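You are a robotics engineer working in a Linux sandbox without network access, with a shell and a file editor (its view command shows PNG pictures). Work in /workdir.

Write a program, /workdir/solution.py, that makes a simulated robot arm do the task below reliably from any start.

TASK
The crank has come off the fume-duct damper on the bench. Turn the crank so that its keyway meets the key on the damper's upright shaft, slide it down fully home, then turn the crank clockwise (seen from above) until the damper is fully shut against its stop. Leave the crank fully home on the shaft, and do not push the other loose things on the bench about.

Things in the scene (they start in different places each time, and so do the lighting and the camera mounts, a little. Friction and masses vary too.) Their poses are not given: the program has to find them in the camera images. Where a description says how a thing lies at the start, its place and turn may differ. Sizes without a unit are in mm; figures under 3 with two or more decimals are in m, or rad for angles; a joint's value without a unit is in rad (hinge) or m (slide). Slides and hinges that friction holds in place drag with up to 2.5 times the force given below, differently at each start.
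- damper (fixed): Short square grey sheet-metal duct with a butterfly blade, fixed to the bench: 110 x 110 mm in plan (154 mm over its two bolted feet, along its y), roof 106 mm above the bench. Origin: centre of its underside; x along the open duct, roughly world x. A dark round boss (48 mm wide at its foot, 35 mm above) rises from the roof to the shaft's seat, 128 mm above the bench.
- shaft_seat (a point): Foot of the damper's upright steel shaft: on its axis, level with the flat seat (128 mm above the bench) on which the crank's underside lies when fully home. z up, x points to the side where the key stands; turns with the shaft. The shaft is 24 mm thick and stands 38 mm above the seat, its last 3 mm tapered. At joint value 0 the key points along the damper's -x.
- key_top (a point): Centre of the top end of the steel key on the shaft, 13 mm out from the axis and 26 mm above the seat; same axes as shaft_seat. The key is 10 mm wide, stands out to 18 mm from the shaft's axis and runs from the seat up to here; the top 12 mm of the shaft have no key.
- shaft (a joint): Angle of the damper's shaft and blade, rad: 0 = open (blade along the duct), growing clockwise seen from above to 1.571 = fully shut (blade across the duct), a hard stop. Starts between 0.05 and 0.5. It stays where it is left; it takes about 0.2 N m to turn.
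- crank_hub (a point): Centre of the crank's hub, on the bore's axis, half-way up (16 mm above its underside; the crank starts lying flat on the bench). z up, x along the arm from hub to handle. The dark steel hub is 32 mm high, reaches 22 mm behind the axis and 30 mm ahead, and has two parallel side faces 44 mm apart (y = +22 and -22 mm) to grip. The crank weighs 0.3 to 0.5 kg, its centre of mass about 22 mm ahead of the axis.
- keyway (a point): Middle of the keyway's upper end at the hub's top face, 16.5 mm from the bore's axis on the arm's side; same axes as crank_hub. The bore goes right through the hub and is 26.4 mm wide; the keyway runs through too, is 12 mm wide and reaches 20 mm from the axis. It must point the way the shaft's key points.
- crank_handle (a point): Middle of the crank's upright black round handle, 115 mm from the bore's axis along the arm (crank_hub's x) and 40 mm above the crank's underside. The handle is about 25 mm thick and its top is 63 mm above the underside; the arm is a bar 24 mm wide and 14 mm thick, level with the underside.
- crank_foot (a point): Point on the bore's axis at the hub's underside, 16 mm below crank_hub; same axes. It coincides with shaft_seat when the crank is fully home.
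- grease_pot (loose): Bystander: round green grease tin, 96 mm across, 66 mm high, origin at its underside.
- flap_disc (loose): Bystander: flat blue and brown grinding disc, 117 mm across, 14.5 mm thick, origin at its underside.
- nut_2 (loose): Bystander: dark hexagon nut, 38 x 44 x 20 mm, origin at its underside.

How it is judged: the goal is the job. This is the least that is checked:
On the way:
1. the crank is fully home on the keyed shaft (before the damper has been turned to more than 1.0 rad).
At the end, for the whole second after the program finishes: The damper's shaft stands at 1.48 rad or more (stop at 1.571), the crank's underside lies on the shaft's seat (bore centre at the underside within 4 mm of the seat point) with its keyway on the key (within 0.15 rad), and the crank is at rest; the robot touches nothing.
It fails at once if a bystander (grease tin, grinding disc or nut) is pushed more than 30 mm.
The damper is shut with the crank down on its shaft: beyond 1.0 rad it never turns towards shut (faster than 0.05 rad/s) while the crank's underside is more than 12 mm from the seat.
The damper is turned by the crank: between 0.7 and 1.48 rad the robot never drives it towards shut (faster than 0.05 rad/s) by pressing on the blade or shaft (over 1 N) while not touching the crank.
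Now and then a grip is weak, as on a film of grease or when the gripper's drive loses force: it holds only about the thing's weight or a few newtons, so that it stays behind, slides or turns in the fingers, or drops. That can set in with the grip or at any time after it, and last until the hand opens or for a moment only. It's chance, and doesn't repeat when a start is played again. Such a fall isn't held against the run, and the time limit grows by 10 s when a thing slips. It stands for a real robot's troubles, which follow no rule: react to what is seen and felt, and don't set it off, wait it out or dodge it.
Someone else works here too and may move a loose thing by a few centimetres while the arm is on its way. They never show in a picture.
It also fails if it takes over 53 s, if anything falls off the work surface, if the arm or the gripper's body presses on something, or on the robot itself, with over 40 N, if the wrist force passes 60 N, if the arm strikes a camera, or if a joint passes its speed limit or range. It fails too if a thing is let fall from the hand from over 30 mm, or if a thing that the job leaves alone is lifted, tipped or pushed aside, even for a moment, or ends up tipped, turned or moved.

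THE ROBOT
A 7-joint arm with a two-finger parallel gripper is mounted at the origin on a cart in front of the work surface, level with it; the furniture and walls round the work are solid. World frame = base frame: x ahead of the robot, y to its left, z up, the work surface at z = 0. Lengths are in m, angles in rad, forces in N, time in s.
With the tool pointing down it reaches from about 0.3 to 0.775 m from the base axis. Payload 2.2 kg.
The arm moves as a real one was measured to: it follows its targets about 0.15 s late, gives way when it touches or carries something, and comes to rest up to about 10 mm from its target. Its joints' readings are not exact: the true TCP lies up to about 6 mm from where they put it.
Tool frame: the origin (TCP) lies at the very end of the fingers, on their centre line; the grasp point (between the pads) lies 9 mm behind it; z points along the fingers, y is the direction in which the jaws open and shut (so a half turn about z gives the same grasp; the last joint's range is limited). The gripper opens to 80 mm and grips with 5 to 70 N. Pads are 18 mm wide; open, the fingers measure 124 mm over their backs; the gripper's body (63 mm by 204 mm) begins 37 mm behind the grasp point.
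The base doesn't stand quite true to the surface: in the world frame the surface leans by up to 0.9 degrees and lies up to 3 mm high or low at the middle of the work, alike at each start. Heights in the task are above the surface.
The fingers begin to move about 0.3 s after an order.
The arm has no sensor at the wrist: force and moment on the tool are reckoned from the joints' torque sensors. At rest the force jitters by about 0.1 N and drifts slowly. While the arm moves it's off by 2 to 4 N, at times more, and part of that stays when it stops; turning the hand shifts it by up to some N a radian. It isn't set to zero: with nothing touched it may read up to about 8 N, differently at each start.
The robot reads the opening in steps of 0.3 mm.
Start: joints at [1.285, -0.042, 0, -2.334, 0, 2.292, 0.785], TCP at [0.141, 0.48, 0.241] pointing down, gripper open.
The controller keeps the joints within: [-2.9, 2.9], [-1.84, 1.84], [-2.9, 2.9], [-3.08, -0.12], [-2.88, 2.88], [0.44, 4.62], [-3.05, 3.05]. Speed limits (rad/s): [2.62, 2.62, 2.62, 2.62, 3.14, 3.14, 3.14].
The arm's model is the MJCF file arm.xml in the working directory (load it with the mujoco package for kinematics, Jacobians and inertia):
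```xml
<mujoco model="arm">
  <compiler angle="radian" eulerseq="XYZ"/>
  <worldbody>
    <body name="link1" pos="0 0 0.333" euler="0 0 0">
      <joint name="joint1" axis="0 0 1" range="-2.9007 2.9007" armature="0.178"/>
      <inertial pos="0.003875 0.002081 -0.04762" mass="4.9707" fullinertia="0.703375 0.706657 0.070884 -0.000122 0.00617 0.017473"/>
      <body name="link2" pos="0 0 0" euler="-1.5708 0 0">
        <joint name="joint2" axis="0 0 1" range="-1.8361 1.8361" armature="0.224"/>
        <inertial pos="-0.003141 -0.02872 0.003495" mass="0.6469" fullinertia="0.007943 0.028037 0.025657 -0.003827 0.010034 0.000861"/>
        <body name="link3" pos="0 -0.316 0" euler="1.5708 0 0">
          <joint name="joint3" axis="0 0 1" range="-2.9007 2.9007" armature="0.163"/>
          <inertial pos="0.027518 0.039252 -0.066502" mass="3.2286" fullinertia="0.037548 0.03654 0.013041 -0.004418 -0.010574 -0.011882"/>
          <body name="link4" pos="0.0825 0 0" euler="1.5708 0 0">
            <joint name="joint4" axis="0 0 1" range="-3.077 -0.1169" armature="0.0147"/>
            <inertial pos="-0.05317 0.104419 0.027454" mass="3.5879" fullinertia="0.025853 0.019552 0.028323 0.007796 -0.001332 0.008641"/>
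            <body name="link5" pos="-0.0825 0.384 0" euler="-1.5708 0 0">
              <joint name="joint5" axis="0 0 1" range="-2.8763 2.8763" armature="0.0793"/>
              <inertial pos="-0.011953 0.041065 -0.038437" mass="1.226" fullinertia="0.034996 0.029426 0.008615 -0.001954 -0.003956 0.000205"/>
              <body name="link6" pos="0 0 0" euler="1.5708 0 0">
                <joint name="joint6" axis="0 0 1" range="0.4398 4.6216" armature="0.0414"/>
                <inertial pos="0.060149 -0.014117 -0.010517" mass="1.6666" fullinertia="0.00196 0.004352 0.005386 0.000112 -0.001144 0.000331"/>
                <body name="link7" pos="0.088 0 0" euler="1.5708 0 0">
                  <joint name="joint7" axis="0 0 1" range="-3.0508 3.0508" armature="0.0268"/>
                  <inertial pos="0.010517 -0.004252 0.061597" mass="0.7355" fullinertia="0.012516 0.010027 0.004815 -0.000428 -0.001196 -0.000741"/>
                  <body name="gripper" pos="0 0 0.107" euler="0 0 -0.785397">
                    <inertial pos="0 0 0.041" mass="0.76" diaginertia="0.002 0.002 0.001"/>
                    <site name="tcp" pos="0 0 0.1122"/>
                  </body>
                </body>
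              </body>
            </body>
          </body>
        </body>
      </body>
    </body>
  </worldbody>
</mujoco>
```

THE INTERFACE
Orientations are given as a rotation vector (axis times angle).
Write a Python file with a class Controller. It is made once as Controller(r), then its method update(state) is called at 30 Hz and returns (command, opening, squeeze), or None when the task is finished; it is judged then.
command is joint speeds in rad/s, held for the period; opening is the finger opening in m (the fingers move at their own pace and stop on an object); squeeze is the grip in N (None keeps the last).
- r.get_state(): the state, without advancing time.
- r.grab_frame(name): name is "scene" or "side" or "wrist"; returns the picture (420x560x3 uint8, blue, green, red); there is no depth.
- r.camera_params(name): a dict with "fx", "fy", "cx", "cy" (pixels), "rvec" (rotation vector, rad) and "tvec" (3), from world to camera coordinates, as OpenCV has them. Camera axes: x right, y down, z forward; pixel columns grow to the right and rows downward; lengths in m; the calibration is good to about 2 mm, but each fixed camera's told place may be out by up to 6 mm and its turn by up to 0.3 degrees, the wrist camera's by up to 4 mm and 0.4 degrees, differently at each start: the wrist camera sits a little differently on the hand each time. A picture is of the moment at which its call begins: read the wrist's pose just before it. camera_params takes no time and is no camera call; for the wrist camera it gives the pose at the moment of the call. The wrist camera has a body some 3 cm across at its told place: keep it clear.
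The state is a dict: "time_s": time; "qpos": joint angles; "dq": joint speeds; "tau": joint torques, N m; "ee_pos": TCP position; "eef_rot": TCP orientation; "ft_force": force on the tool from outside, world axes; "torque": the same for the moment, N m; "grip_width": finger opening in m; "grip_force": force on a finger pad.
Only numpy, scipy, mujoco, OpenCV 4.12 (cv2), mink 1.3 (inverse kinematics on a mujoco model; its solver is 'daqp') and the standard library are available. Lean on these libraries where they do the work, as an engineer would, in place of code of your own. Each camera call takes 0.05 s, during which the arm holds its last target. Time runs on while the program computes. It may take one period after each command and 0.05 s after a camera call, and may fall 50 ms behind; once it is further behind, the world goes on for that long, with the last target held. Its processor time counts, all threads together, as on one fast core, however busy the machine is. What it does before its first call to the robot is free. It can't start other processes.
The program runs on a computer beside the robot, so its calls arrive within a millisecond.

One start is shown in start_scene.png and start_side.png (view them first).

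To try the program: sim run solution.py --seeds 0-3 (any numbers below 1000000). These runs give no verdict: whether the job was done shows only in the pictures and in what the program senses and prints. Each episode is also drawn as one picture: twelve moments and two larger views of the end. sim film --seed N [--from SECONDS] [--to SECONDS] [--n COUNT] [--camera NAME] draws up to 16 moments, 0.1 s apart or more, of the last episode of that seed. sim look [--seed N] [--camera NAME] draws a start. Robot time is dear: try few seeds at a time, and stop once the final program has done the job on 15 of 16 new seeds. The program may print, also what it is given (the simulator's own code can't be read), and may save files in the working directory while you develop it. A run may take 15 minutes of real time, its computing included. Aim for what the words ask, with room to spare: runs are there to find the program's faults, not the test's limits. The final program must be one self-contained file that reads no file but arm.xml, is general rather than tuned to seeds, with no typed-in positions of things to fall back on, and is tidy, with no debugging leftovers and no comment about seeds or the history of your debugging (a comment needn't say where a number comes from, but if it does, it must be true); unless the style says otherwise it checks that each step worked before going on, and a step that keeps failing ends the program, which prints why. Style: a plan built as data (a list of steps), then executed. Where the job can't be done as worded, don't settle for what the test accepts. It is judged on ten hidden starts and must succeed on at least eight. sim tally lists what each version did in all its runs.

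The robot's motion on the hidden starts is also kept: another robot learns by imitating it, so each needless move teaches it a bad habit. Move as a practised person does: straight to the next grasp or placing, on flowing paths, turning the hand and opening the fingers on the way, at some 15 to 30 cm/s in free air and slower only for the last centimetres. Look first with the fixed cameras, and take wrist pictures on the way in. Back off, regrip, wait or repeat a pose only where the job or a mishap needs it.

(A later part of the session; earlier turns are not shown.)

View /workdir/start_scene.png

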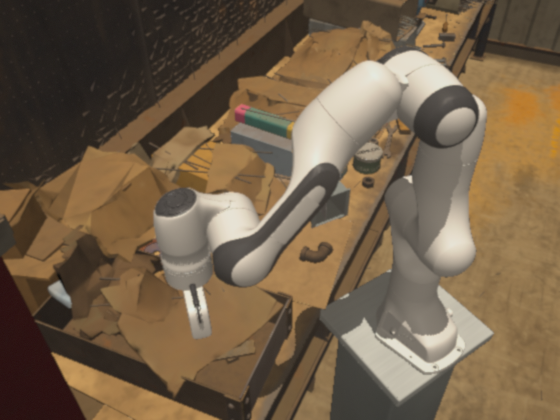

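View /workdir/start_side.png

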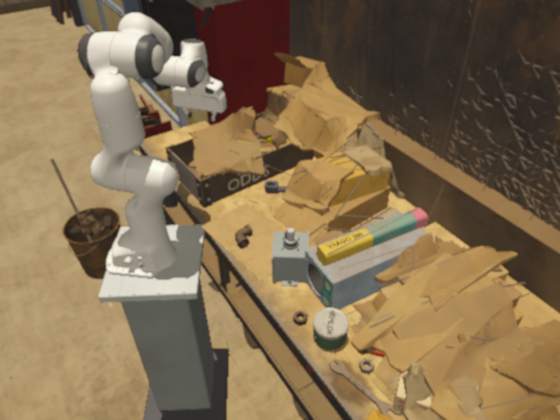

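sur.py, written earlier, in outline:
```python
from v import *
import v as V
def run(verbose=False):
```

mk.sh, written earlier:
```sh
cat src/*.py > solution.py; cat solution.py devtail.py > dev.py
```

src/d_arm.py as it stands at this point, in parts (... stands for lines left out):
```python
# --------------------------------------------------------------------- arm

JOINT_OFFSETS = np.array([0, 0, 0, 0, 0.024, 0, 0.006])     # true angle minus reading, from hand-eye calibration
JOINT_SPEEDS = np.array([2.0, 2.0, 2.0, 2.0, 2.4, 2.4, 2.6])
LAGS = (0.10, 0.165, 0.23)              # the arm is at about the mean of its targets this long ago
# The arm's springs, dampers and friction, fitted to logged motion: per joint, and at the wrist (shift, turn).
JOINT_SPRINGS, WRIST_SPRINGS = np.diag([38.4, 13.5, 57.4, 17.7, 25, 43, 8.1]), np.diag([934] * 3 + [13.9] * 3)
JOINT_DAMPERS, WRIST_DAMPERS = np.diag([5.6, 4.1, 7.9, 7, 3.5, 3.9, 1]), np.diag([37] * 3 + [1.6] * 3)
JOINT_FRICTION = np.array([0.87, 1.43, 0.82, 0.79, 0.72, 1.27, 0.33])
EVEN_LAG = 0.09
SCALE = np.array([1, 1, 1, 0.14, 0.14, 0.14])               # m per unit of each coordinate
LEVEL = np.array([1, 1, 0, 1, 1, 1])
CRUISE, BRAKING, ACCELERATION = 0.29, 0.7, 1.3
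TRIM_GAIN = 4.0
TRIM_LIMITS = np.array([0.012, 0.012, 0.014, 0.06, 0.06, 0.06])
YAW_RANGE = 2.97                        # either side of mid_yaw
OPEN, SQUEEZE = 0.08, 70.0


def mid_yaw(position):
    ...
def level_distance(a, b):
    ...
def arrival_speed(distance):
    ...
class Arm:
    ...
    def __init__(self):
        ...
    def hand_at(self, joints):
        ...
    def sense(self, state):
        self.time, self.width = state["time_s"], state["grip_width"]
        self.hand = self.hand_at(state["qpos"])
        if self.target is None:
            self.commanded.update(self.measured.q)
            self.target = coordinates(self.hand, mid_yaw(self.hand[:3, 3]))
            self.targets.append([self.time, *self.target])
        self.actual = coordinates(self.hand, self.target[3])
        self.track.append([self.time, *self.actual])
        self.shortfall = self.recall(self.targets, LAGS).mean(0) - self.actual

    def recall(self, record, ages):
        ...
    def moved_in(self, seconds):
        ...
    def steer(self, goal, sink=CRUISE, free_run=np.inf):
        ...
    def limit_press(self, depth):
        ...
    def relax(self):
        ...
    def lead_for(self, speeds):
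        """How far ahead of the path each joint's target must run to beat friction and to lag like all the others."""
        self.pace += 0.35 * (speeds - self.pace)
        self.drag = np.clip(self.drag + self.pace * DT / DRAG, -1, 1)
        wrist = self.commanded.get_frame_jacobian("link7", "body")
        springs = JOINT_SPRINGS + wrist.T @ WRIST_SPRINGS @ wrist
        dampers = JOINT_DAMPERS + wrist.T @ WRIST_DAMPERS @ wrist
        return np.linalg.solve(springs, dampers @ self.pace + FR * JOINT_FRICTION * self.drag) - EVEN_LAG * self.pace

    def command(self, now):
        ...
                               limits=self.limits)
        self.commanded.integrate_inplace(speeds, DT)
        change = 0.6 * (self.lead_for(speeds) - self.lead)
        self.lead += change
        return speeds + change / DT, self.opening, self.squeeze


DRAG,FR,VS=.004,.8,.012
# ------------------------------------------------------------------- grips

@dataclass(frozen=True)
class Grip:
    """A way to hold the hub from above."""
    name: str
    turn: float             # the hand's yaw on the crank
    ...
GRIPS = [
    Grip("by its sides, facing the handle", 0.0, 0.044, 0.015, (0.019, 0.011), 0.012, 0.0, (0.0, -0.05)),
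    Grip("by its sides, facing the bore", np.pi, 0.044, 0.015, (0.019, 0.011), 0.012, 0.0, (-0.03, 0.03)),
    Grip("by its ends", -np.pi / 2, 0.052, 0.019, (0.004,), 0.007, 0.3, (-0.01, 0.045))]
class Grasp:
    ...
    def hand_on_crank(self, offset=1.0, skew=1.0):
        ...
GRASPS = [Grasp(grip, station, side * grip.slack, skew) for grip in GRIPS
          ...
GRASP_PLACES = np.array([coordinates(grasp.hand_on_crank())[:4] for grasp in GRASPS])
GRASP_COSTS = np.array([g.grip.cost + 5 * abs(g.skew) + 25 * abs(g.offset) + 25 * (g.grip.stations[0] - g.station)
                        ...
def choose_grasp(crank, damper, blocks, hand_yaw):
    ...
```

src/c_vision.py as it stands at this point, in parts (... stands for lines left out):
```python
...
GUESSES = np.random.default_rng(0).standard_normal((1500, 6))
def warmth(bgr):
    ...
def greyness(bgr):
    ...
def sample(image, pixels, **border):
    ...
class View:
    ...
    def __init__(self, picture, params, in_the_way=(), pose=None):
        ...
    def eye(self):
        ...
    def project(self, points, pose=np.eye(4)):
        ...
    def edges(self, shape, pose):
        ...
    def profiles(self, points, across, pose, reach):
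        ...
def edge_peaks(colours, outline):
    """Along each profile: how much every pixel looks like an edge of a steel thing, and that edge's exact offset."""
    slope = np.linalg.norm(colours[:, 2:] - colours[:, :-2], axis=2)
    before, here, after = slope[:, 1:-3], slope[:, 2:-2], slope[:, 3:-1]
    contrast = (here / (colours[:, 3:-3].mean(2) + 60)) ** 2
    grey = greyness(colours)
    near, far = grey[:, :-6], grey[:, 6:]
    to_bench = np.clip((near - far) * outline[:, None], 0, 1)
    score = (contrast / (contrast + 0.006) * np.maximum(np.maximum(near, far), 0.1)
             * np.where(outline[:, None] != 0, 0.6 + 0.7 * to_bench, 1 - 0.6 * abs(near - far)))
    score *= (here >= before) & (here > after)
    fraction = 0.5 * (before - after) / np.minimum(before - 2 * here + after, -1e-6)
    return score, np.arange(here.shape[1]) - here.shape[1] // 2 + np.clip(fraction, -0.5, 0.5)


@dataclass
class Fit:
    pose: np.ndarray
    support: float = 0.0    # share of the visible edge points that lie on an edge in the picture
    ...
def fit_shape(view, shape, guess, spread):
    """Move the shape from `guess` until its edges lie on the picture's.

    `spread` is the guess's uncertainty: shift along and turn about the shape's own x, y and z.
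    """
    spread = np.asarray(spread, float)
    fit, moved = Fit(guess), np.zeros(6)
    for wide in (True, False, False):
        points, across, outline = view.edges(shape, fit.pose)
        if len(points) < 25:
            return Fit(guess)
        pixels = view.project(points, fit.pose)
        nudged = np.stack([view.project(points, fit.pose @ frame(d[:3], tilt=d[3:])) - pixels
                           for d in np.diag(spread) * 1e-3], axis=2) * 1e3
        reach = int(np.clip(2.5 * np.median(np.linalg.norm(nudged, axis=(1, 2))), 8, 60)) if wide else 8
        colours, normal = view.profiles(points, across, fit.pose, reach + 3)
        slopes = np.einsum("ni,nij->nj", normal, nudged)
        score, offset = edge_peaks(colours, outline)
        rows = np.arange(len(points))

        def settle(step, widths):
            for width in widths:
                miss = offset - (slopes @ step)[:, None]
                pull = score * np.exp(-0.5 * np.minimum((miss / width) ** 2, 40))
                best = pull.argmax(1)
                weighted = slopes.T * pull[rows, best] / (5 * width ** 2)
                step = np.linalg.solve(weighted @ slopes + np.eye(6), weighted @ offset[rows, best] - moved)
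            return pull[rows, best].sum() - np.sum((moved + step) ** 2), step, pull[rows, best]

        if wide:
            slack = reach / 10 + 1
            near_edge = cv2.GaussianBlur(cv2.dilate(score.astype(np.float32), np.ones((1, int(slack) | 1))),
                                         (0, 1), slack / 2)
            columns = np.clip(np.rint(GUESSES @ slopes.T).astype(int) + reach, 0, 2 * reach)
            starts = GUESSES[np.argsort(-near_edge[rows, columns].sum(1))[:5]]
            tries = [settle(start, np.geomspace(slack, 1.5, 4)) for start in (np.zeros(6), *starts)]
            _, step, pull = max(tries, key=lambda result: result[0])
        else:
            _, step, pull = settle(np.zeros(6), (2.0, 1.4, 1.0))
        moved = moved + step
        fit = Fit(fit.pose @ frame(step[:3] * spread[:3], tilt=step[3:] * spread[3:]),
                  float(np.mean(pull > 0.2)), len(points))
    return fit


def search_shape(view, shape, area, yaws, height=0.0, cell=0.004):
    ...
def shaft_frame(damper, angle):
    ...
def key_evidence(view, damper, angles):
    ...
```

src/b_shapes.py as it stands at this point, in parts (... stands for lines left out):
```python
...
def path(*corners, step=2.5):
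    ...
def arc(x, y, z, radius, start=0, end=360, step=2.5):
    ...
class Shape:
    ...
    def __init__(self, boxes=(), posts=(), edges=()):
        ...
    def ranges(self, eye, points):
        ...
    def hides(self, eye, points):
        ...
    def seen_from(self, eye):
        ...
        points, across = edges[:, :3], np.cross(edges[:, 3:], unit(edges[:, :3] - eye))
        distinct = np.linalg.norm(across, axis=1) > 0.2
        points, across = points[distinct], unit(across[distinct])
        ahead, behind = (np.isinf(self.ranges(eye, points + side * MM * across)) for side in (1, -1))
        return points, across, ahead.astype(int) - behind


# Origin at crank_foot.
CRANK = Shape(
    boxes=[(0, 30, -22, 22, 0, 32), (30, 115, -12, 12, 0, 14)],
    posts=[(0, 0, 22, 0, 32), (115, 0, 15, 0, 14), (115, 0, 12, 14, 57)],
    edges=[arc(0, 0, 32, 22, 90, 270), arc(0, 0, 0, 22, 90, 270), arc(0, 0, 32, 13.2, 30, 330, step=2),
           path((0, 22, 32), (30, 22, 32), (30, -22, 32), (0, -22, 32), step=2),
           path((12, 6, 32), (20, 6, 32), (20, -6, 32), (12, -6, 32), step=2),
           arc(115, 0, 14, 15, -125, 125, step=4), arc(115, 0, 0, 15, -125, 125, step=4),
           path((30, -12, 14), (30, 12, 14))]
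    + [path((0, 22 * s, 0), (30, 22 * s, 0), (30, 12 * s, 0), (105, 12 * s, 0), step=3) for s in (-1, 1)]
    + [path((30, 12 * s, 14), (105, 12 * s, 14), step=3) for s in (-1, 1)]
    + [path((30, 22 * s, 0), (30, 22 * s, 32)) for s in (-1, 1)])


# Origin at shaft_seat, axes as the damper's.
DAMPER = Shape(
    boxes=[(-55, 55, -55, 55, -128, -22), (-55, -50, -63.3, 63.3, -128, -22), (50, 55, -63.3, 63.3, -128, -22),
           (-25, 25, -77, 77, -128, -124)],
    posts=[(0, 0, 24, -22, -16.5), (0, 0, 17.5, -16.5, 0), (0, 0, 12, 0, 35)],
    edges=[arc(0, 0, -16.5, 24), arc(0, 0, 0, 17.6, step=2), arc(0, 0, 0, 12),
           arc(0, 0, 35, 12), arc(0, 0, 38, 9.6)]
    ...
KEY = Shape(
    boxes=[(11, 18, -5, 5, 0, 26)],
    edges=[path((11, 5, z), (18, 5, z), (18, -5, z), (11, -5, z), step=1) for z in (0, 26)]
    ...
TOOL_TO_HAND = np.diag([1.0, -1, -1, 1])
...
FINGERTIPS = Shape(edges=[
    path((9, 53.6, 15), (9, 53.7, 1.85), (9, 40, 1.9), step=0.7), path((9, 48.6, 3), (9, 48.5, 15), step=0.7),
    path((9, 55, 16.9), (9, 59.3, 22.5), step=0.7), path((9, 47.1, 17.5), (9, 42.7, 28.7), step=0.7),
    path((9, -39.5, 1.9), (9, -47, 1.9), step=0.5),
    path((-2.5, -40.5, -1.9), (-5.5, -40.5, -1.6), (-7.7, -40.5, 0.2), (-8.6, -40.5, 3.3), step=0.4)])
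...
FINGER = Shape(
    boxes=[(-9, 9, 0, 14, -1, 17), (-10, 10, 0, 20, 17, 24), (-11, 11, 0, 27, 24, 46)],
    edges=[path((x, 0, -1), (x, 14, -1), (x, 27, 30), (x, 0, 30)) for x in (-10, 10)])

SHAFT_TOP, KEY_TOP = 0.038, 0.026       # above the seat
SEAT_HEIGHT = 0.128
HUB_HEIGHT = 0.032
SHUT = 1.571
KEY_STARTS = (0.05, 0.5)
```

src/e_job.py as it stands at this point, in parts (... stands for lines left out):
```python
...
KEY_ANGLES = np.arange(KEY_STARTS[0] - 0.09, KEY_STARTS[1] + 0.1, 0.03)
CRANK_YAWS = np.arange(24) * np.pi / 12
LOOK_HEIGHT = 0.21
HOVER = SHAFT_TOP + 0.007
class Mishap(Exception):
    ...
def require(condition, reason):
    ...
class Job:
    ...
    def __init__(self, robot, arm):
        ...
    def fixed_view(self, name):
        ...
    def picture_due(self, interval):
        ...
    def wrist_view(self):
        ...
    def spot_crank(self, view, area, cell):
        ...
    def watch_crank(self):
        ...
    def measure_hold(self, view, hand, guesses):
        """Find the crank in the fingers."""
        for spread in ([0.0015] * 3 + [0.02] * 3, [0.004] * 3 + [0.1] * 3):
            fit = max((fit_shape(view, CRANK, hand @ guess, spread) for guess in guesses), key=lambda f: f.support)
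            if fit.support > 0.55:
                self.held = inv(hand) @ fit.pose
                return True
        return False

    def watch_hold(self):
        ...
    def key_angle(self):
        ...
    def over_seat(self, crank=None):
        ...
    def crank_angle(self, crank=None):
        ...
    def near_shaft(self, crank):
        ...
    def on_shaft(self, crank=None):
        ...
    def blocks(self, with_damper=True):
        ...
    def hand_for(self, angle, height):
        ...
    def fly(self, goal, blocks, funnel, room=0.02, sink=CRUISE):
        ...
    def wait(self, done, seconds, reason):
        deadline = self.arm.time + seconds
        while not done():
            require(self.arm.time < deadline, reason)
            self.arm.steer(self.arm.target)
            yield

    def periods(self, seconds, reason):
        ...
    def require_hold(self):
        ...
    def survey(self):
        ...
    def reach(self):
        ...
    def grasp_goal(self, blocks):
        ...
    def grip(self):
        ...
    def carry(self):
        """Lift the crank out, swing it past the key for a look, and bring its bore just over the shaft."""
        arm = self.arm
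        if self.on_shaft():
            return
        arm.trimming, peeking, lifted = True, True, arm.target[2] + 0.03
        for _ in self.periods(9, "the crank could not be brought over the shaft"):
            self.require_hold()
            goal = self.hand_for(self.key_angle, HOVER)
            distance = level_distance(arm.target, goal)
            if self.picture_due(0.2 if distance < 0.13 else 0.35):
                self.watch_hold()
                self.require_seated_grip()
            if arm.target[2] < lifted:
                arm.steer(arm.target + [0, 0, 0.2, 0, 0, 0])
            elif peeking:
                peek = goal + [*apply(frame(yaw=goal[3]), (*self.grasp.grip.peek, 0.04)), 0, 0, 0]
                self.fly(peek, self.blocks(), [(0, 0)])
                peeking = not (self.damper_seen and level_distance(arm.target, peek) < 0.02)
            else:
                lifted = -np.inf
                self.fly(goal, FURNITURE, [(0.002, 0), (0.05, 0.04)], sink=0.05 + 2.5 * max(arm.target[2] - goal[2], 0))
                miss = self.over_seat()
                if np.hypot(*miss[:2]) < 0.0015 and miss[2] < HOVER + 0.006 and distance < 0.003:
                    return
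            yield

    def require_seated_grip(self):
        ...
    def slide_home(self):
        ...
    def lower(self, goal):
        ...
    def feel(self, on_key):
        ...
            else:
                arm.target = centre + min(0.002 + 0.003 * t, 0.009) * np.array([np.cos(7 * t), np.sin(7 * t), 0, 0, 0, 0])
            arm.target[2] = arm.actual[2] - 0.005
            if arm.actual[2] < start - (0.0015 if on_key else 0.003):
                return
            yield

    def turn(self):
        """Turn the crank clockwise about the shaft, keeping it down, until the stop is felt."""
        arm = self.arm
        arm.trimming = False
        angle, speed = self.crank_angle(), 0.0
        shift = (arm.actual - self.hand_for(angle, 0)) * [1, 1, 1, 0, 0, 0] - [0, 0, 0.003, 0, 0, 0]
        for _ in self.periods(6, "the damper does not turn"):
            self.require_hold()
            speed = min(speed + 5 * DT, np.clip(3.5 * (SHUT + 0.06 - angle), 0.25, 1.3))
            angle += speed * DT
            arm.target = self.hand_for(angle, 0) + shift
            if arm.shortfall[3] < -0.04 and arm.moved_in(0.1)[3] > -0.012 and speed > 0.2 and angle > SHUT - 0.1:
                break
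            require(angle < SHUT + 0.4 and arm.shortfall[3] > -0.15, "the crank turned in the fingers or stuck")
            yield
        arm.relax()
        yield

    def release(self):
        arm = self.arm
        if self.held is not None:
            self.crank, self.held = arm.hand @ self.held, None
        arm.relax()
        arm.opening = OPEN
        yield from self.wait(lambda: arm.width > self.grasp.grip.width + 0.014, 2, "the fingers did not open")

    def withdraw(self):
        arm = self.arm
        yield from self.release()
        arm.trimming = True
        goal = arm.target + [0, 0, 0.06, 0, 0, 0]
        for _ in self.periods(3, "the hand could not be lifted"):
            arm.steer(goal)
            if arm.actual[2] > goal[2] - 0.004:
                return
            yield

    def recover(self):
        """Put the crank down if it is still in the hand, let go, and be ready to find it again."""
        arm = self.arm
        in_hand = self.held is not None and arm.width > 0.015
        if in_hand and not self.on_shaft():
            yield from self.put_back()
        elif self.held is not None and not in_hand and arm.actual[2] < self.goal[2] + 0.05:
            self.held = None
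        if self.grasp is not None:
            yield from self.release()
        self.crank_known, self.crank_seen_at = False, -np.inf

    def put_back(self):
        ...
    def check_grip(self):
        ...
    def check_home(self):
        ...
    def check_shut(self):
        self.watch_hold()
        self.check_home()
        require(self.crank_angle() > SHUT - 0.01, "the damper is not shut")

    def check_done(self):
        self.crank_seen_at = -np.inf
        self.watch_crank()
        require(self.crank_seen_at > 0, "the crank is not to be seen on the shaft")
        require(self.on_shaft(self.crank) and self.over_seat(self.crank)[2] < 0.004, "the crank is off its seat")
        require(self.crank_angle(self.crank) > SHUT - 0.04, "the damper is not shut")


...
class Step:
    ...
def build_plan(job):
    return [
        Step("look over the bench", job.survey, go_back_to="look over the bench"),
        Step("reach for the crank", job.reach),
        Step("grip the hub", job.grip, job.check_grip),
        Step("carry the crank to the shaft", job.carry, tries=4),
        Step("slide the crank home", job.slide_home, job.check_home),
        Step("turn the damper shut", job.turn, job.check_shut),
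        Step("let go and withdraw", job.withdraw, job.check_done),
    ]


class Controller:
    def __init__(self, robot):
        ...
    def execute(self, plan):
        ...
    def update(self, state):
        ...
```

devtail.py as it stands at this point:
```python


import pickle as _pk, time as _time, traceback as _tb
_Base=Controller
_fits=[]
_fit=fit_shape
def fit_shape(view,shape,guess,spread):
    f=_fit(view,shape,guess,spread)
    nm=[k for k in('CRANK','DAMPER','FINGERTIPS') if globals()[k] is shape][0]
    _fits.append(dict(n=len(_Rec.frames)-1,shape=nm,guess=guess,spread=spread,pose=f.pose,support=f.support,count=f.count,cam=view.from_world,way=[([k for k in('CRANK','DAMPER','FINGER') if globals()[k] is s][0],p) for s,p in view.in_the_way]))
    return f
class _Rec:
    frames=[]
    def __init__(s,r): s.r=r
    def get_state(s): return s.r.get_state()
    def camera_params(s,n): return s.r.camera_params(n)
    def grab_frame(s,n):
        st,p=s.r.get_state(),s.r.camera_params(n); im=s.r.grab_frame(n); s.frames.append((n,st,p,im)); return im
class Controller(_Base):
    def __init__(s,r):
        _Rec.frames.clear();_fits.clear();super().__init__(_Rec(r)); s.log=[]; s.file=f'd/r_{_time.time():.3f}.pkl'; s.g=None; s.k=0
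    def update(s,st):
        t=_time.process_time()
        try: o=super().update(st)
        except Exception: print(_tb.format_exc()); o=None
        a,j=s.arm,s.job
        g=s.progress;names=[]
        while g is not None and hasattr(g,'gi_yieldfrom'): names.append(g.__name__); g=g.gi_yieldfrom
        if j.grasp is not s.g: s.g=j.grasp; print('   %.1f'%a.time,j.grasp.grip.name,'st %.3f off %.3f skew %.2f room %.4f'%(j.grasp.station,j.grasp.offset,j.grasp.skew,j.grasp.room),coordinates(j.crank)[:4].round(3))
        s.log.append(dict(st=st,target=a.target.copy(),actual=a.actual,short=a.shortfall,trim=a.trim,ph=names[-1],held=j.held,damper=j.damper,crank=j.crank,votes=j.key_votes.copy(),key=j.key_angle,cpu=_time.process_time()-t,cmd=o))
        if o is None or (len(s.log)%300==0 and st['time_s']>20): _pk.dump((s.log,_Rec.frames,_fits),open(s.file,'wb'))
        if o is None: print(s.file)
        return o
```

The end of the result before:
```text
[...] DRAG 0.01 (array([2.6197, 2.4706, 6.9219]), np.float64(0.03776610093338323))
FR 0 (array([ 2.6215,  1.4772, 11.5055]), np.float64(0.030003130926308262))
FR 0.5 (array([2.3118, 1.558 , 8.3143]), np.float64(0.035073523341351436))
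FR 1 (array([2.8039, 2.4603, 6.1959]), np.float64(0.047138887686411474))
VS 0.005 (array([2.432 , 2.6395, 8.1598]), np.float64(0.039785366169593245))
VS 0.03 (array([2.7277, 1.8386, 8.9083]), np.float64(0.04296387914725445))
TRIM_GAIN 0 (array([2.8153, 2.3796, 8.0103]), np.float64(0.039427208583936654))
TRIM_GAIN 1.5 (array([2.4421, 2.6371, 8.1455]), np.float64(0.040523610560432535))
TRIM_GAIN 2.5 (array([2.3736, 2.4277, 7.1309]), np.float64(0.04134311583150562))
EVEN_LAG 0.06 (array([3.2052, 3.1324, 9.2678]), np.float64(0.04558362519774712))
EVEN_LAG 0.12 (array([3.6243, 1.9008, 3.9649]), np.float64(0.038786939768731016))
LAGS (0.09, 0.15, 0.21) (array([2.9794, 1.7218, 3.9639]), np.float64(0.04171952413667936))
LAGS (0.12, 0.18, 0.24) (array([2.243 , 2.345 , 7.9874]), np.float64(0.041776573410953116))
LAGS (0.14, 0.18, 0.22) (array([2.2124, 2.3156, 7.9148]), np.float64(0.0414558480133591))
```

```bash
cd /workdir; cat > opt.py <<'E'
from sur import *
from scipy.optimize import minimize
def setp(y):
    p=np.exp(y)*[.003,.7,.012,3.5,.1,.18];V.__dict__.update(DRAG=p[0],FR=p[1],VS=p[2],TRIM_GAIN=p[3],EVEN_LAG=p[4],LAGS=(p[5]-.05,p[5],p[5]+.05));return p
def f(y):
    setp(y);o,j=run();return o[0]+.5*o[1]+.08*o[2]+20*j
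r=minimize(f,np.zeros(6),method='Nelder-Mead',options=dict(maxfev=150,initial_simplex=np.r_[np.zeros((1,6)),np.diag([.5,.3,.5,.3,.2,.1])]))
print(setp(r.x),run(True))
E
OMP_NUM_THREADS=1 python opt.py
```

```text
[ 2.6  1.9  3.5 13.  10.6 10. ] [ -1.3   1.3  -0.7 -13.    7.1  -6.9] [275.4 203.8]
[3.6 2.1 6.7 5.4 6.6 8.7] [-0.8 -0.7  0.4  2.7 -1.6  1.1] [3.6 2.1]
[ 2.6  2.1 14.9  2.7  6.  10.2] [  0.   -0.4 -22.    2.1   4.7 -10.2] [2.6 2.1]
[ 1.7  3.2  2.1 14.2  9.2 18.9] [ 1.3  5.1  0.2 22.8  4.1  3.4] [ 20.1 298.2]
[ 2.4  1.4  9.3 14.4  4.2 33.2] [ 0.4  0.1 -3.1 -7.2  3.3 -1.2] [30.7 31.3]
[1.7 0.4 3.9 6.  4.6 8. ] [-0.1 -0.2  2.9  1.8  1.2  2.5] [1.7 0.4]
[0.0028 0.5064 0.0193 2.9611 0.1071 0.1888] (array([2.007 , 1.5226, 9.7232]), np.float64(0.034001506845583916))
```

```bash
cd /workdir; python - <<'E'
def sub(f,*pairs):
    s=open(f).read()
    for a,b in pairs:
        assert a in s,a
        s=s.replace(a,b)
    open(f,'w').write(s)
sub('src/d_arm.py',("DRAG,FR,VS=.004,.8,.012\n",""),("/ DRAG,","/ 0.003,"),("FR * JOINT","0.6 * JOINT"),("/ VS)","/ 0.018)"),("TRIM_GAIN = 4.0","TRIM_GAIN = 3.2"),("EVEN_LAG = 0.09","EVEN_LAG = 0.107"),("(0.10, 0.165, 0.23)","(0.14, 0.19, 0.24)"))
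sub('src/c_vision.py',("float(np.mean(pull > 0.2))","np.average(pull > 0.2, weights=np.where(outline, 1, 0.35))"),("# share of the visible edge points that lie on an edge in the picture","# share of the visible edge points, the outline's above all, that lie on an edge"))
s=open('src/b_shapes.py').read()
a=s.index('# Origin at crank_foot');b=s.index('# Origin at shaft_seat')
s=s[:a]+'''# Origin at crank_foot. The arm's long edges are rounded, so they show a little inside its thickness.
CRANK = Shape(
    boxes=[(0, 30, -22, 22, 0, 32), (30, 115, -11.9, 11.9, 1.7, 12.3)],
    posts=[(0, 0, 22, 0, 32), (115, 0, 15, 0, 14), (115, 0, 12, 14, 57)],
    edges=[arc(0, 0, 32, 22, 90, 270), arc(0, 0, 0, 22, 90, 270), arc(0, 0, 32, 13.2, 30, 330, step=2),
           path((0, 22, 32), (30, 22, 32), (30, -22, 32), (0, -22, 32), step=2),
           path((12, 6, 32), (20, 6, 32), (20, -6, 32), (12, -6, 32), step=2),
           arc(115, 0, 14, 15, -125, 125, step=4), arc(115, 0, 0, 15, -125, 125, step=4),
           path((30, -10, 14), (30, 10, 14))]
    + [path((0, 22 * s, 0), (30, 22 * s, 0), (30, 12 * s, 0), step=2) for s in (-1, 1)]
    + [path((30, 11.9 * s, z), (105, 11.9 * s, z), step=3) for s in (-1, 1) for z in (1.7, 12.3)]
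    + [path((30, 22 * s, 0), (30, 22 * s, 32)) for s in (-1, 1)])

'''+s[b:]
open('src/b_shapes.py','w').write(s)
sub('src/e_job.py',("if fit.support > 0.55:\n                self.held","if fit.support > 0.5:\n                self.held"))
E
cat > sub.py <<'E'
def sub(f,*pairs):
    s=open(f).read()
    for a,b in pairs:
        assert a in s,a
        s=s.replace(a,b)
    open(f,'w').write(s)
E
sh mk.sh; sim run dev.py --seeds 0; python show.py t -1 3.6 14 3
```

```text
seed 0: ran (14.02 s, 0.22 s of it while the program computed)
  peaks (forces smoothed over 0.04 s; joint_speed as a share of its limit): {'wrist_N': 12.33, 'joint_speed': 0.47}
  printed:
      0.2 s  done: look over the bench
       0.2 by its sides, facing the handle st 0.019 off 0.000 skew 0.00 room 0.0497 [ 0.423  0.257 -0.006  2.562]
       1.5 by its sides, facing the handle st 0.019 off 0.000 skew 0.00 room 0.0446 [ 0.427  0.255 -0.006  2.569]
      3.0 s  done: reach for the crank
      3.8 s  done: grip the hub
      7.6 s  done: carry the crank to the shaft
      8.9 s  done: slide the crank home
     11.3 s  done: turn the damper shut
     12.6 s  done: let go and withdraw
    d/r_1799224416.983.pkl
seed 0 drawn, picture: /workdir/pics/film_9_0.png
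1 run
3.62 grip     [0.411 0.266 0.009 2.565] sh [ 0  1  0 -1  1 -1] F [-8 -3 -3] Mz -0.18 w 54.4 g 0 
3.72 grip     [0.411 0.266 0.009 2.564] sh [0 1 0 0 0 0] F [-8 -2 -3] Mz -0.16 w 44.2 g 0 
3.82 carry    [0.411 0.266 0.009 2.564] sh [0 1 0 0 0 0] F [-8 -3 -3] Mz -0.16 w 43.6 g 70 seat [-106.1  361.6 -126.5] a 0.321 key 0.28
3.97 carry    [0.411 0.266 0.009 2.564] sh [0 1 0 0 0 0] F [-8 -3 -3] Mz -0.18 w 43.6 g 70 seat [-106.2  361.7 -126.5] a 0.321 key 0.28
4.07 carry    [0.411 0.266 0.009 2.564] sh [0 1 2 0 0 0] F [-7 -2 -6] Mz -0.19 w 43.6 g 70 seat [-106.2  361.6 -126.4] a 0.321 key 0.28
4.17 carry    [0.409 0.264 0.012 2.564] sh [ 2  2  8  0  5 -7] F [-8 -2 -9] Mz -0.21 w 43.6 g 70 seat [-107.9  359.4 -123.5] a 0.321 key 0.28
4.32 carry    [0.409 0.264 0.04  2.563] sh [  2   3  17   1  12 -12] F [-8 -2 -6] Mz -0.24 w 43.6 g 70 seat [-107.7  358.4  -95.4] a 0.322 key 0.28
4.42 carry    [0.41  0.264 0.067 2.561] sh [  1   2  13   2  12 -10] F [-7 -2 -7] Mz -0.17 w 43.6 g 70 seat [-107.3  358.8  -68.8] a 0.324 key 0.28
4.52 carry    [0.41  0.265 0.095 2.559] sh [  1   1   6   4  12 -10] F [-8 -3 -6] Mz -0.17 w 43.6 g 70 seat [-107.4  359.1  -40.3] a 0.326 key 0.28
4.67 carry    [0.411 0.266 0.142 2.558] sh [ 1  0  2  5  8 -3] F [-7 -2 -6] Mz -0.23 w 43.6 g 70 seat [-106.6  359.7    6. ] a 0.328 key 0.28
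4.77 carry    [0.41  0.266 0.166 2.558] sh [1 0 2 5 5 1] F [-8 -3 -5] Mz -0.16 w 43.6 g 70 seat [-107.2  358.9   30.2] a 0.328 key 0.28
4.87 carry    [0.409 0.266 0.182 2.559] sh [2 1 0 5 4 3] F [-8 -4 -6] Mz -0.15 w 43.6 g 70 seat [-107.7  358.    46.7] a 0.328 key 0.28
4.97 carry    [0.41  0.266 0.197 2.559] sh [1 0 1 4 2 5] F [-8 -3 -6] Mz -0.18 w 43.6 g 70 seat [-106.5  358.9   61.4] a 0.325 key 0.28
5.12 carry    [0.411 0.265 0.215 2.564] sh [ 1 -3  1  0  1  6] F [-8 -2 -5] Mz -0.17 w 43.6 g 70 seat [-105.5  357.5   79.1] a 0.321 key 0.28
5.22 carry    [0.411 0.256 0.221 2.569] sh [ 2 -3  1 -3  5  1] F [-7  0 -4] Mz -0.17 w 43.6 g 70 seat [-103.1  349.1   84.9] a 0.316 key 0.28
5.32 carry    [0.414 0.235 0.224 2.573] sh [ 1 -2  2 -5  8 -5] F [-7  0 -7] Mz -0.20 w 43.6 g 70 seat [-95.4 329.8  87.7] a 0.311 key 0.28
5.47 carry    [0.42  0.191 0.226 2.576] sh [-1  0  0 -2  7 -8] F [-7 -4 -5] Mz -0.21 w 43.6 g 70 seat [-77.8 288.4  89.1] a 0.309 key 0.28
5.57 carry    [0.422 0.169 0.228 2.579] sh [ 0  0 -1 -2  5 -9] F [-7 -3 -5] Mz -0.15 w 43.6 g 70 seat [-70.5 267.7  90.1] a 0.306 key 0.28
5.67 carry    [0.424 0.147 0.228 2.585] sh [ 0  1 -1 -5  4 -9] F [-5 -1 -5] Mz -0.07 w 43.6 g 70 seat [-63.1 247.3  90.3] a 0.300 key 0.28
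5.82 carry    [0.429 0.106 0.228 2.589] sh [ -1  -1  -2  -3   3 -12] F [-7 -5 -5] Mz -0.18 w 43.6 g 70 seat [-47.4 208.6  89.9] a 0.295 key 0.28
5.92 carry    [0.431 0.084 0.229 2.591] sh [ -1  -2  -2  -2   1 -12] F [-7 -4 -6] Mz -0.09 w 43.6 g 70 seat [-39.5 188.5  89.7] a 0.293 key 0.28
6.07 carry    [0.436 0.048 0.229 2.598] sh [ -1  -1  -2  -5  -1 -10] F [-6 -2 -6] Mz -0.13 w 43.6 g 70 seat [-26.2 155.3  89.2] a 0.286 key 0.28
6.17 carry    [0.438 0.025 0.229 2.599] sh [-1 -4 -2 -2 -3 -8] F [-6 -3 -5] Mz -0.10 w 43.6 g 70 seat [-17.7 133.2  89. ] a 0.285 key 0.28
6.32 carry    [ 0.441 -0.006  0.23   2.603] sh [-1 -1 -3 -2 -5  2] F [-7 -4 -5] Mz -0.19 w 43.6 g 70 seat [-15.5 107.4  88.5] a 0.247 key 0.42
6.42 carry    [ 0.442 -0.021  0.231  2.601] sh [ 0 -3 -4  3 -5  6] F [-9 -3 -6] Mz -0.16 w 43.6 g 70 seat [-9.9 92.7 89.5] a 0.251 key 0.43
6.57 carry    [ 0.447 -0.042  0.232  2.559] sh [ 0 -2 -4  4 -6 11] F [-8 -3 -6] Mz -0.17 w 43.6 g 70 seat [ 0.5 73.2 90.2] a 0.292 key 0.43
6.72 carry    [ 0.452 -0.058  0.231  2.507] sh [ 0  1 -3 -2 -8 12] F [-7 -1 -6] Mz -0.19 w 43.6 g 70 seat [ 9.2 59.2 89. ] a 0.342 key 0.44
6.82 carry    [ 0.453 -0.067  0.229  2.48 ] sh [  0   0  -1 -10 -10  10] F [-6 -1 -6] Mz -0.16 w 43.6 g 70 seat [12.6 50.2 87. ] a 0.370 key 0.44
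6.97 carry    [ 0.445 -0.083  0.224  2.444] sh [  0   0   1   0 -11  -1] F [-8 -3 -6] Mz -0.13 w 43.6 g 70 seat [ 9.7 32.5 81.6] a 0.405 key 0.44
7.07 carry    [ 0.44  -0.092  0.22   2.427] sh [ -1  -1   0   6 -11  -7] F [-7 -1 -5] Mz -0.15 w 43.6 g 70 seat [ 6.8 22.  76.7] a 0.424 key 0.44
7.22 carry    [ 0.433 -0.102  0.211  2.413] sh [ 0  0 -2  8 -9 -5] F [-7 -1 -6] Mz -0.14 w 43.6 g 70 seat [ 3.1 10.2 67.8] a 0.439 key 0.44
7.37 carry    [ 0.429 -0.107  0.202  2.408] sh [ 0  0 -2  7 -6 -2] F [-7 -2 -5] Mz -0.10 w 43.6 g 70 seat [ 1.1  4.1 58.6] a 0.444 key 0.43
7.47 carry    [ 0.428 -0.109  0.197  2.408] sh [ 0  0 -2  7 -5 -2] F [-5 -2 -6] Mz -0.06 w 43.6 g 70 seat [ 0.5  1.9 53.1] a 0.444 key 0.43
7.62 lower    [ 0.428 -0.111  0.191  2.412] sh [ 0  0  0  5 -4 -2] F [-5 -1 -6] Mz -0.11 w 43.6 g 70 seat [ 0.3  0.5 47.5] a 0.441 key 0.43
7.72 lower    [ 0.428 -0.111  0.189  2.414] sh [ 0  0  1  4 -3 -2] F [-5 -1 -6] Mz -0.12 w 43.6 g 70 seat [ 0.4  0.1 45.4] a 0.439 key 0.43
7.82 lower    [ 0.427 -0.111  0.186  2.417] sh [ 0  0  1  3 -2  0] F [-6 -2 -5] Mz -0.09 w 43.6 g 70 seat [ 0.4 -0.2 43. ] a 0.436 key 0.43
7.92 lower    [ 0.427 -0.112  0.182  2.419] sh [ 0  0  0  2 -1  0] F [-6 -1 -5] Mz -0.11 w 43.6 g 70 seat [ 0.1 -0.6 39.2] a 0.435 key 0.43
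8.02 lower    [ 0.427 -0.112  0.178  2.42 ] sh [0 0 0 1 0 1] F [-6 -2 -5] Mz -0.11 w 43.6 g 70 seat [-0.3 -0.8 34.5] a 0.433 key 0.43
8.12 lower    [ 0.427 -0.112  0.173  2.42 ] sh [0 0 0 0 0 1] F [-6 -1 -5] Mz -0.10 w 43.6 g 70 seat [-0.3 -0.7 29.7] a 0.433 key 0.43
8.22 lower    [ 0.427 -0.112  0.168  2.421] sh [0 0 1 0 0 1] F [-7 -2 -5] Mz -0.13 w 43.6 g 70 seat [-0.1 -0.6 25.1] a 0.432 key 0.43
8.32 lower    [ 0.427 -0.112  0.164  2.421] sh [0 0 1 0 0 1] F [-7 -2 -4] Mz -0.12 w 43.6 g 70 seat [-0.  -0.5 20.6] a 0.432 key 0.43
8.42 lower    [ 0.427 -0.112  0.159  2.421] sh [ 0  0  1 -1  0  1] F [-8 -2 -5] Mz -0.14 w 43.6 g 70 seat [ 0.1 -0.4 16.2] a 0.432 key 0.43
8.52 lower    [ 0.427 -0.112  0.155  2.422] sh [ 0  0  0 -1  0  1] F [-6 -2 -5] Mz -0.09 w 43.6 g 70 seat [ 0.1 -0.3 11.8] a 0.432 key 0.43
8.62 lower    [ 0.427 -0.112  0.15   2.422] sh [ 0  0  0 -1  0  1] F [-7 -3 -6] Mz -0.08 w 43.6 g 70 seat [ 0.  -0.3  7.3] a 0.431 key 0.43
8.72 lower    [ 0.427 -0.112  0.146  2.422] sh [ 0  0  0 -1  0  1] F [-6 -2 -5] Mz -0.10 w 43.6 g 70 seat [ 0.  -0.3  2.8] a 0.431 key 0.43
8.82 lower    [ 0.428 -0.112  0.143  2.423] sh [-1  0 -1 -2  2  4] F [-7 -1  1] Mz -0.18 w 43.6 g 70 seat [ 1.  -0.2 -0.4] a 0.430 key 0.43
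8.92 turn     [ 0.428 -0.112  0.143  2.423] sh [-1  0 -5 -3  2  6] F [-11   1   7] Mz -0.21 w 43.6 g 70 seat [ 1.3 -0.2 -0.5] a 0.429 key 0.43
9.07 turn     [ 0.428 -0.112  0.143  2.423] sh [-1  0 -9 -3  3  6] F [-11   1   8] Mz -0.21 w 43.6 g 70 seat [ 1.3 -0.2 -0.5] a 0.429 key 0.43
9.17 turn     [ 0.428 -0.112  0.143  2.417] sh [ 0  0 -6 -1  4  6] F [-8  1  3] Mz -0.08 w 43.6 g 70 seat [ 1.3 -0.3 -0.4] a 0.436 key 0.43
9.27 turn     [ 0.428 -0.112  0.143  2.371] sh [ 0  0 -3  8  6  6] F [-7  2  3] Mz -0.05 w 43.6 g 70 seat [ 1.  -0.7 -0.4] a 0.481 key 0.43
9.37 turn     [ 0.428 -0.111  0.143  2.283] sh [ 1  0 -3  8  6  5] F [-9  2  0] Mz 0.34 w 43.6 g 70 seat [ 0.1 -1.  -0.4] a 0.569 key 0.43
9.47 turn     [ 0.429 -0.109  0.143  2.178] sh [  2   0  -3 -10   7   3] F [-5  0 -3] Mz 0.50 w 43.6 g 70 seat [-0.4 -0.9 -0.3] a 0.675 key 0.43
9.57 turn     [ 0.431 -0.108  0.143  2.057] sh [  2   0  -3 -19   8   2] F [-7  1 -2] Mz 0.42 w 43.6 g 70 seat [-0.4 -0.8 -0.3] a 0.795 key 0.43
9.67 turn     [ 0.433 -0.107  0.143  1.931] sh [  2   0  -3 -23   8   1] F [-7  0 -1] Mz 0.49 w 43.6 g 70 seat [-0.5 -0.7 -0.3] a 0.921 key 0.43
9.77 turn     [ 0.436 -0.106  0.143  1.803] sh [  2   0  -3 -25   8   0] F [-7  3 -1] Mz 0.44 w 43.6 g 70 seat [-0.5 -0.6 -0.3] a 1.049 key 0.43
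9.87 turn     [ 0.438 -0.106  0.143  1.674] sh [  2   0  -3 -26   9   0] F [-5  3 -2] Mz 0.40 w 43.6 g 70 seat [-0.5 -0.5 -0.2] a 1.178 key 0.43
9.97 turn     [ 0.44  -0.105  0.143  1.56 ] sh [  2   0  -3 -34   8   0] F [-5  2 -1] Mz 0.46 w 43.6 g 70 seat [-0.5 -0.4 -0.2] a 1.292 key 0.43
10.07 turn     [ 0.442 -0.105  0.143  1.471] sh [  2  -1  -3 -40   8  -1] F [-2  4 -1] Mz 0.34 w 43.6 g 70 seat [-0.5 -0.3 -0.2] a 1.381 key 0.43
10.17 turn     [ 0.443 -0.105  0.143  1.406] sh [  2  -1  -3 -40   8  -1] F [-1  4 -1] Mz 0.32 w 43.6 g 70 seat [-0.5 -0.2 -0.2] a 1.446 key 0.43
10.27 turn     [ 0.444 -0.106  0.143  1.36 ] sh [  2  -1  -3 -39   7  -1] F [-1  3 -1] Mz 0.40 w 43.6 g 70 seat [-0.5 -0.2 -0.2] a 1.493 key 0.43
10.37 turn     [ 0.445 -0.106  0.143  1.326] sh [  2  -1  -3 -36   7  -1] F [-2  4  0] Mz 0.37 w 43.6 g 70 seat [-0.5 -0.1 -0.3] a 1.526 key 0.43
10.47 turn     [ 0.445 -0.106  0.143  1.298] sh [  2  -1  -3 -34   7  -1] F [ 0  5 -1] Mz 0.30 w 43.6 g 70 seat [-0.5 -0.1 -0.2] a 1.555 key 0.43
10.57 turn     [ 0.446 -0.106  0.143  1.271] sh [  2  -1  -3 -32   7  -1] F [-1  4  0] Mz 0.34 w 43.6 g 70 seat [-0.5 -0.1 -0.3] a 1.581 key 0.43
10.67 turn     [ 0.446 -0.106  0.143  1.246] sh [  2  -1  -3 -32   7  -1] F [0 4 0] Mz 0.33 w 43.6 g 70 seat [-0.5 -0.1 -0.2] a 1.607 key 0.43
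10.77 turn     [ 0.446 -0.106  0.143  1.22 ] sh [  2  -1  -3 -31   7  -1] F [-1  4  0] Mz 0.34 w 43.6 g 70 seat [-0.5  0.  -0.2] a 1.632 key 0.43
10.87 turn     [ 0.447 -0.106  0.143  1.195] sh [  2  -1  -3 -31   6  -1] F [-1  3  0] Mz 0.34 w 43.6 g 70 seat [-0.5  0.1 -0.2] a 1.657 key 0.43
10.97 turn     [ 0.447 -0.106  0.143  1.17 ] sh [  2  -1  -3 -31   6  -2] F [ 0  2 -1] Mz 0.29 w 43.6 g 70 seat [-0.5  0.1 -0.3] a 1.682 key 0.43
11.07 turn     [ 0.448 -0.106  0.143  1.145] sh [  2  -1  -3 -31   6  -2] F [-1  2 -1] Mz 0.33 w 43.6 g 70 seat [-0.4  0.1 -0.2] a 1.707 key 0.43
11.17 turn     [ 0.448 -0.107  0.143  1.12 ] sh [  2  -1  -3 -31   6  -2] F [-2  2 -1] Mz 0.61 w 43.6 g 70 seat [-0.4  0.2 -0.3] a 1.732 key 0.43
11.27 turn     [ 0.448 -0.107  0.143  1.107] sh [  2  -1  -3 -43   5  -2] F [-1  4 -1] Mz 1.13 w 43.6 g 70 seat [-0.5  0.2 -0.3] a 1.746 key 0.43
11.42 wait     [ 0.449 -0.107  0.143  1.103] sh [  3  -2  -3 -76   6  -2] F [-3  4  1] Mz 0.67 w 43.6 g 70 
11.52 wait     [ 0.448 -0.106  0.143  1.116] sh [  1  -1  -1 -49   4  -2] F [1 4 0] Mz 0.42 w 43.6 g 70 
11.62 wait     [ 0.448 -0.106  0.143  1.119] sh [  0   0   0 -19   2  -1] F [ 1  4 -1] Mz 0.35 w 43.6 g 70 
11.72 wait     [ 0.448 -0.106  0.143  1.119] sh [  0   0   0 -20   2  -1] F [ 2  1 -3] Mz -0.12 w 44.8 g 0 
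11.82 wait     [ 0.448 -0.106  0.142  1.119] sh [  1   0   0 -19   2  -1] F [ 2  1 -3] Mz -0.08 w 53.0 g 0 
11.92 withdraw [ 0.448 -0.106  0.142  1.119] sh [  1   0   0 -19   2  -1] F [ 2  1 -3] Mz -0.11 w 62.6 g 0 
12.02 withdraw [ 0.448 -0.106  0.143  1.119] sh [  1   0   0 -19   2  -1] F [ 2  1 -4] Mz -0.10 w 72.5 g 0 
12.12 withdraw [ 0.448 -0.107  0.145  1.118] sh [  0   0   1 -18   3   2] F [ 2  2 -4] Mz -0.11 w 78.9 g 0 
12.22 withdraw [ 0.449 -0.107  0.155  1.111] sh [ -1   0   5 -11   4   3] F [ 1  1 -4] Mz -0.08 w 79.7 g 0 
12.32 withdraw [ 0.451 -0.108  0.171  1.103] sh [-2  1  5 -3  5  5] F [ 3  2 -3] Mz -0.14 w 80.0 g 0 
12.42 withdraw [ 0.451 -0.108  0.187  1.098] sh [-2  1  1  2  6  9] F [ 1  1 -3] Mz -0.08 w 80.0 g 0 
12.52 withdraw [ 0.45  -0.107  0.198  1.096] sh [-1  1 -3  4  6 11] F [ 3  1 -2] Mz -0.12 w 80.0 g 0
```

View /workdir/pics/film_9_0.png

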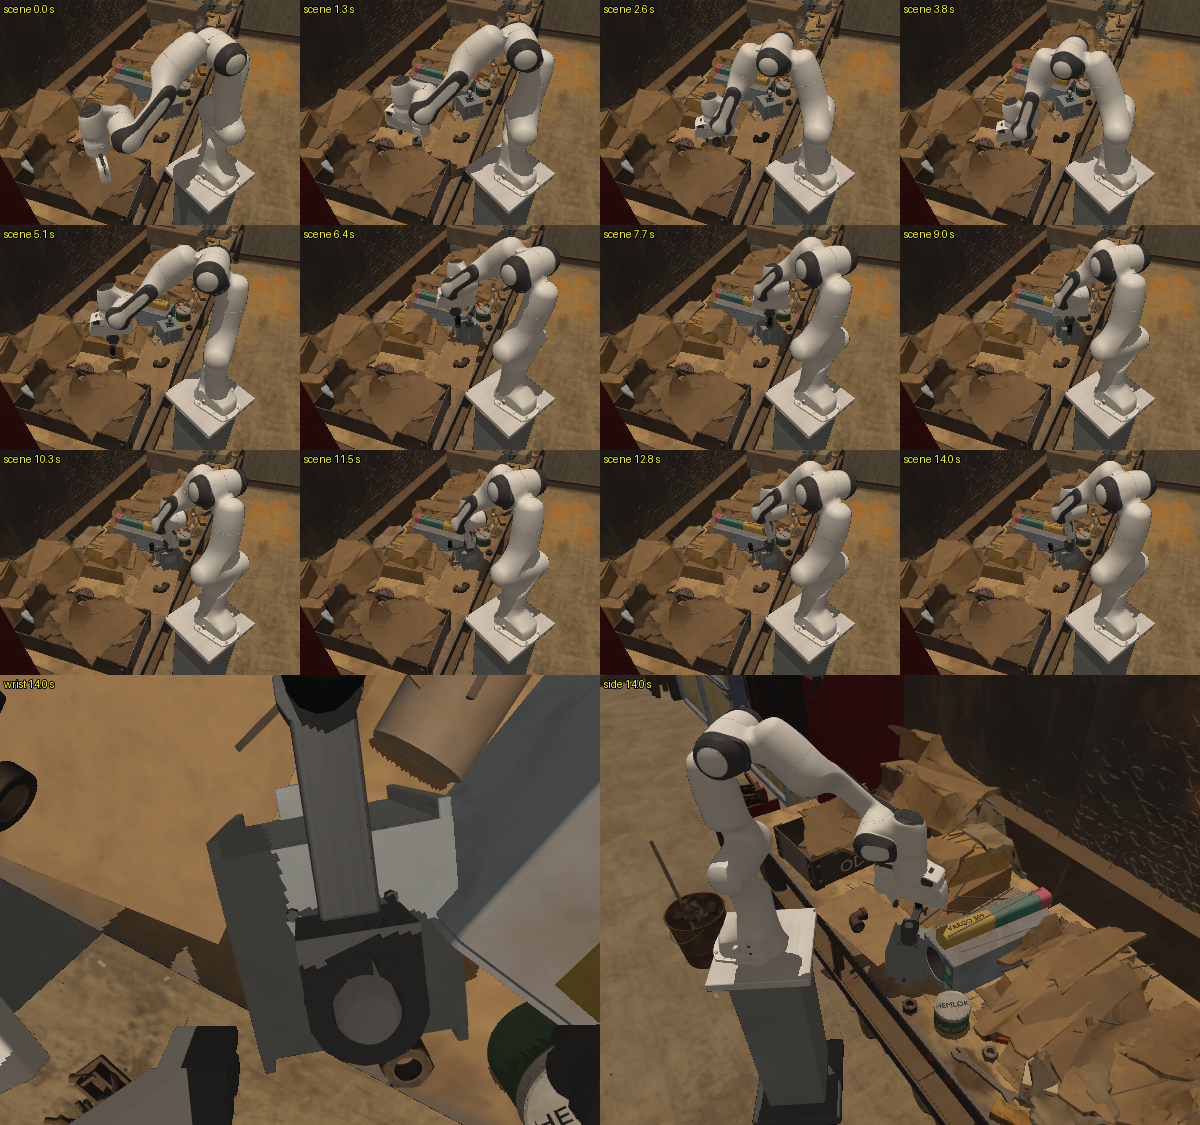

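```bash
cd /workdir; python - <<'E'
from sub import sub
s=open('src/e_job.py').read()
a=s.index("    def turn(self)");b=s.index("    def release(self)")
s=s[:a]+'''    def turn(self):
        """Turn the crank clockwise about the shaft, keeping it down, until the stop is felt."""
        arm = self.arm
        arm.trimming = False
        angle, speed, drags = self.crank_angle(), 0.0, deque([arm.twist], maxlen=12)
        shift = (arm.actual - self.hand_for(angle, 0)) * [1, 1, 1, 0, 0, 0] - [0, 0, 0.003, 0, 0, 0]
        for _ in self.periods(6, "the damper does not turn"):
            self.require_hold()
            require(arm.shortfall[3] > -0.15, "the damper sticks")
            self.stop_felt = self.crank_angle() > SHUT + 0.02 and (
                arm.twist > np.median(drags) + 0.45 or arm.moved_in(0.13)[3] > -0.008 and arm.shortfall[3] < -0.04)
            if self.stop_felt or self.crank_angle() > SHUT + PLAY + 0.08:
                break
            speed = min(speed + 5 * DT, np.clip(4 * (SHUT + PLAY - angle), 0.3, 1.3))
            angle += speed * DT
            arm.target = self.hand_for(angle, 0) + shift
            drags.append(arm.twist)
            yield
        arm.relax()
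        yield

    def ease_back(self):
        """Turn back through the play, which leaves the shaft on its stop and the keyway square on the key."""
        arm = self.arm
        goal = arm.actual + self.hand_for(SHUT + 0.02, 0) - self.hand_for(self.crank_angle(), 0)
        for _ in self.periods(2, "the crank does not turn back"):
            arm.steer(goal)
            if self.crank_angle() < SHUT + 0.07:
                return
            yield

'''+s[b:]
open('src/e_job.py','w').write(s)
sub('src/e_job.py',("self.fly(peek, self.blocks(), [(0, 0)])","self.fly(peek, self.blocks(), [(0, 0), (0.15, -0.2)])"),
('require(self.crank_angle() > SHUT - 0.01, "the damper is not shut")','require(self.crank_angle() > SHUT + (0.02 if self.stop_felt else PLAY - 0.03), "the damper is not shut")'),
('require(self.crank_angle(self.crank) > SHUT - 0.04, "the damper is not shut")','require(-0.06 < self.crank_angle(self.crank) - SHUT < 0.11, "the keyway is not square on the shut key")'),
('''        Step("let go''','''        Step("centre the keyway on the key", job.ease_back),
        Step("let go'''),
('''        arm.relax()
        arm.opening = OPEN
''','''        arm.opening = OPEN
'''),
('''        if self.grasp is not None:
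            yield from self.release()''','''        if self.grasp is not None:
            arm.relax()
            yield from self.release()'''),
('''        while not done():
            require(self.arm.time < deadline, reason)
            self.arm.steer(self.arm.target)''','''        place = self.arm.target.copy()
        while not done():
            require(self.arm.time < deadline, reason)
            self.arm.steer(place)'''))
sub('src/d_arm.py',('self.time, self.width = state["time_s"], state["grip_width"]','self.time, self.width, self.twist = state["time_s"], state["grip_width"], state["torque"][2]'))
sub('src/b_shapes.py',("SHUT = 1.571\n","SHUT = 1.571\nPLAY = 0.15                             # how far the crank can lead the key that it drives\n"))
sub('devtail.py',("        if o is None: print(s.file)","""        if o is None:
            print(s.file, 'mount %.2f'%j.mount_support,(j.mount_fix[:3,3]*1e3).round(1),'key %.3f ptp %.0f'%(j.key_angle,np.ptp(j.key_votes)),'end',(j.over_seat(j.crank)*1e3).round(1),'%.3f'%j.crank_angle(j.crank),'max %.3f'%max([wrap(np.pi-yaw_of(inv(l['damper'])@pose_at(l['actual'])@l['held'])) for l in s.log if l['ph'] in('turn','ease_back')] or [0]),'feel',sum(l['ph']=='feel' for l in s.log))"""))
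E
sh mk.sh; sim run dev.py --seeds 1-3
```

```text
seed 1: ran (14.42 s, 0.11 s of it while the program computed)
  peaks (forces smoothed over 0.04 s; joint_speed as a share of its limit): {'wrist_N': 9.73, 'joint_speed': 0.61}
  printed:
      0.2 s  done: look over the bench
       0.2 by its sides, facing the handle st 0.019 off 0.012 skew 0.00 room 0.0065 [ 0.388  0.255 -0.007  1.123]
       1.1 by its ends st 0.004 off 0.000 skew 0.00 room 0.0230 [ 0.386  0.258 -0.005  1.114]
      3.7 s  done: reach for the crank
      4.4 s  done: grip the hub
      8.1 s  done: carry the crank to the shaft
      9.4 s  done: slide the crank home
     11.5 s  done: turn the damper shut
     11.9 s  done: centre the keyway on the key
     13.1 s  done: let go and withdraw
    d/r_1799224478.890.pkl mount 0.99 [ 2.3 -3.6 -1.1] key 0.176 ptp 77 end [-1.5 -1.8 -2.4] 1.601 max 1.733 feel 0
seed 2: ran (13.49 s, 0.11 s of it while the program computed)
  peaks (forces smoothed over 0.04 s; joint_speed as a share of its limit): {'wrist_N': 9.56, 'joint_speed': 0.54}; upsets: ['crank was moved 19 mm at 1.8 s']
  printed:
      0.2 s  done: look over the bench
       0.2 by its ends st 0.004 off 0.007 skew 0.00 room 0.0088 [ 0.399  0.241 -0.007  1.164]
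       1.2 by its ends st 0.004 off 0.007 skew 0.24 room 0.0109 [ 0.398  0.23  -0.005  1.098]
       1.8 by its ends st 0.004 off 0.007 skew 0.36 room 0.0031 [ 0.415  0.221 -0.005  1.11 ]
      3.1 s  done: reach for the crank
      3.8 s  done: grip the hub
      7.3 s  done: carry the crank to the shaft
      8.6 s  done: slide the crank home
     10.6 s  done: turn the damper shut
     11.0 s  done: centre the keyway on the key
     12.1 s  done: let go and withdraw
    d/r_1799224478.941.pkl mount 1.00 [ 3.8 -0.6 -0.3] key 0.333 ptp 41 end [-1.  -2.2 -1.5] 1.605 max 1.733 feel 0
seed 3: ran (14.02 s, 0.23 s of it while the program computed)
  peaks (forces smoothed over 0.04 s; joint_speed as a share of its limit): {'wrist_N': 10.47, 'joint_speed': 0.55}; upsets: ['crank was moved 25 mm at 1.0 s']
  printed:
      0.2 s  done: look over the bench
       0.2 by its ends st 0.004 off 0.000 skew 0.00 room 0.0230 [ 0.386  0.265 -0.006  1.03 ]
       1.4 by its ends st 0.004 off 0.000 skew 0.00 room 0.0214 [ 0.369  0.294 -0.006  1.011]
      3.2 s  done: reach for the crank
      3.9 s  done: grip the hub
      7.5 s  done: carry the crank to the shaft
      8.9 s  done: slide the crank home
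     11.0 s  done: turn the damper shut
     11.4 s  done: centre the keyway on the key
     12.6 s  done: let go and withdraw
    d/r_1799224479.078.pkl mount 0.98 [ 0.5 -0.8 -2.1] key 0.075 ptp 49 end [-0.2 -1.9  0.2] 1.581 max 1.730 feel 0
seed 1 drawn, picture: /workdir/pics/film_12_1.png
seed 2 drawn, picture: /workdir/pics/film_12_2.png
seed 3 drawn, picture: /workdir/pics/film_12_3.png
3 run
```

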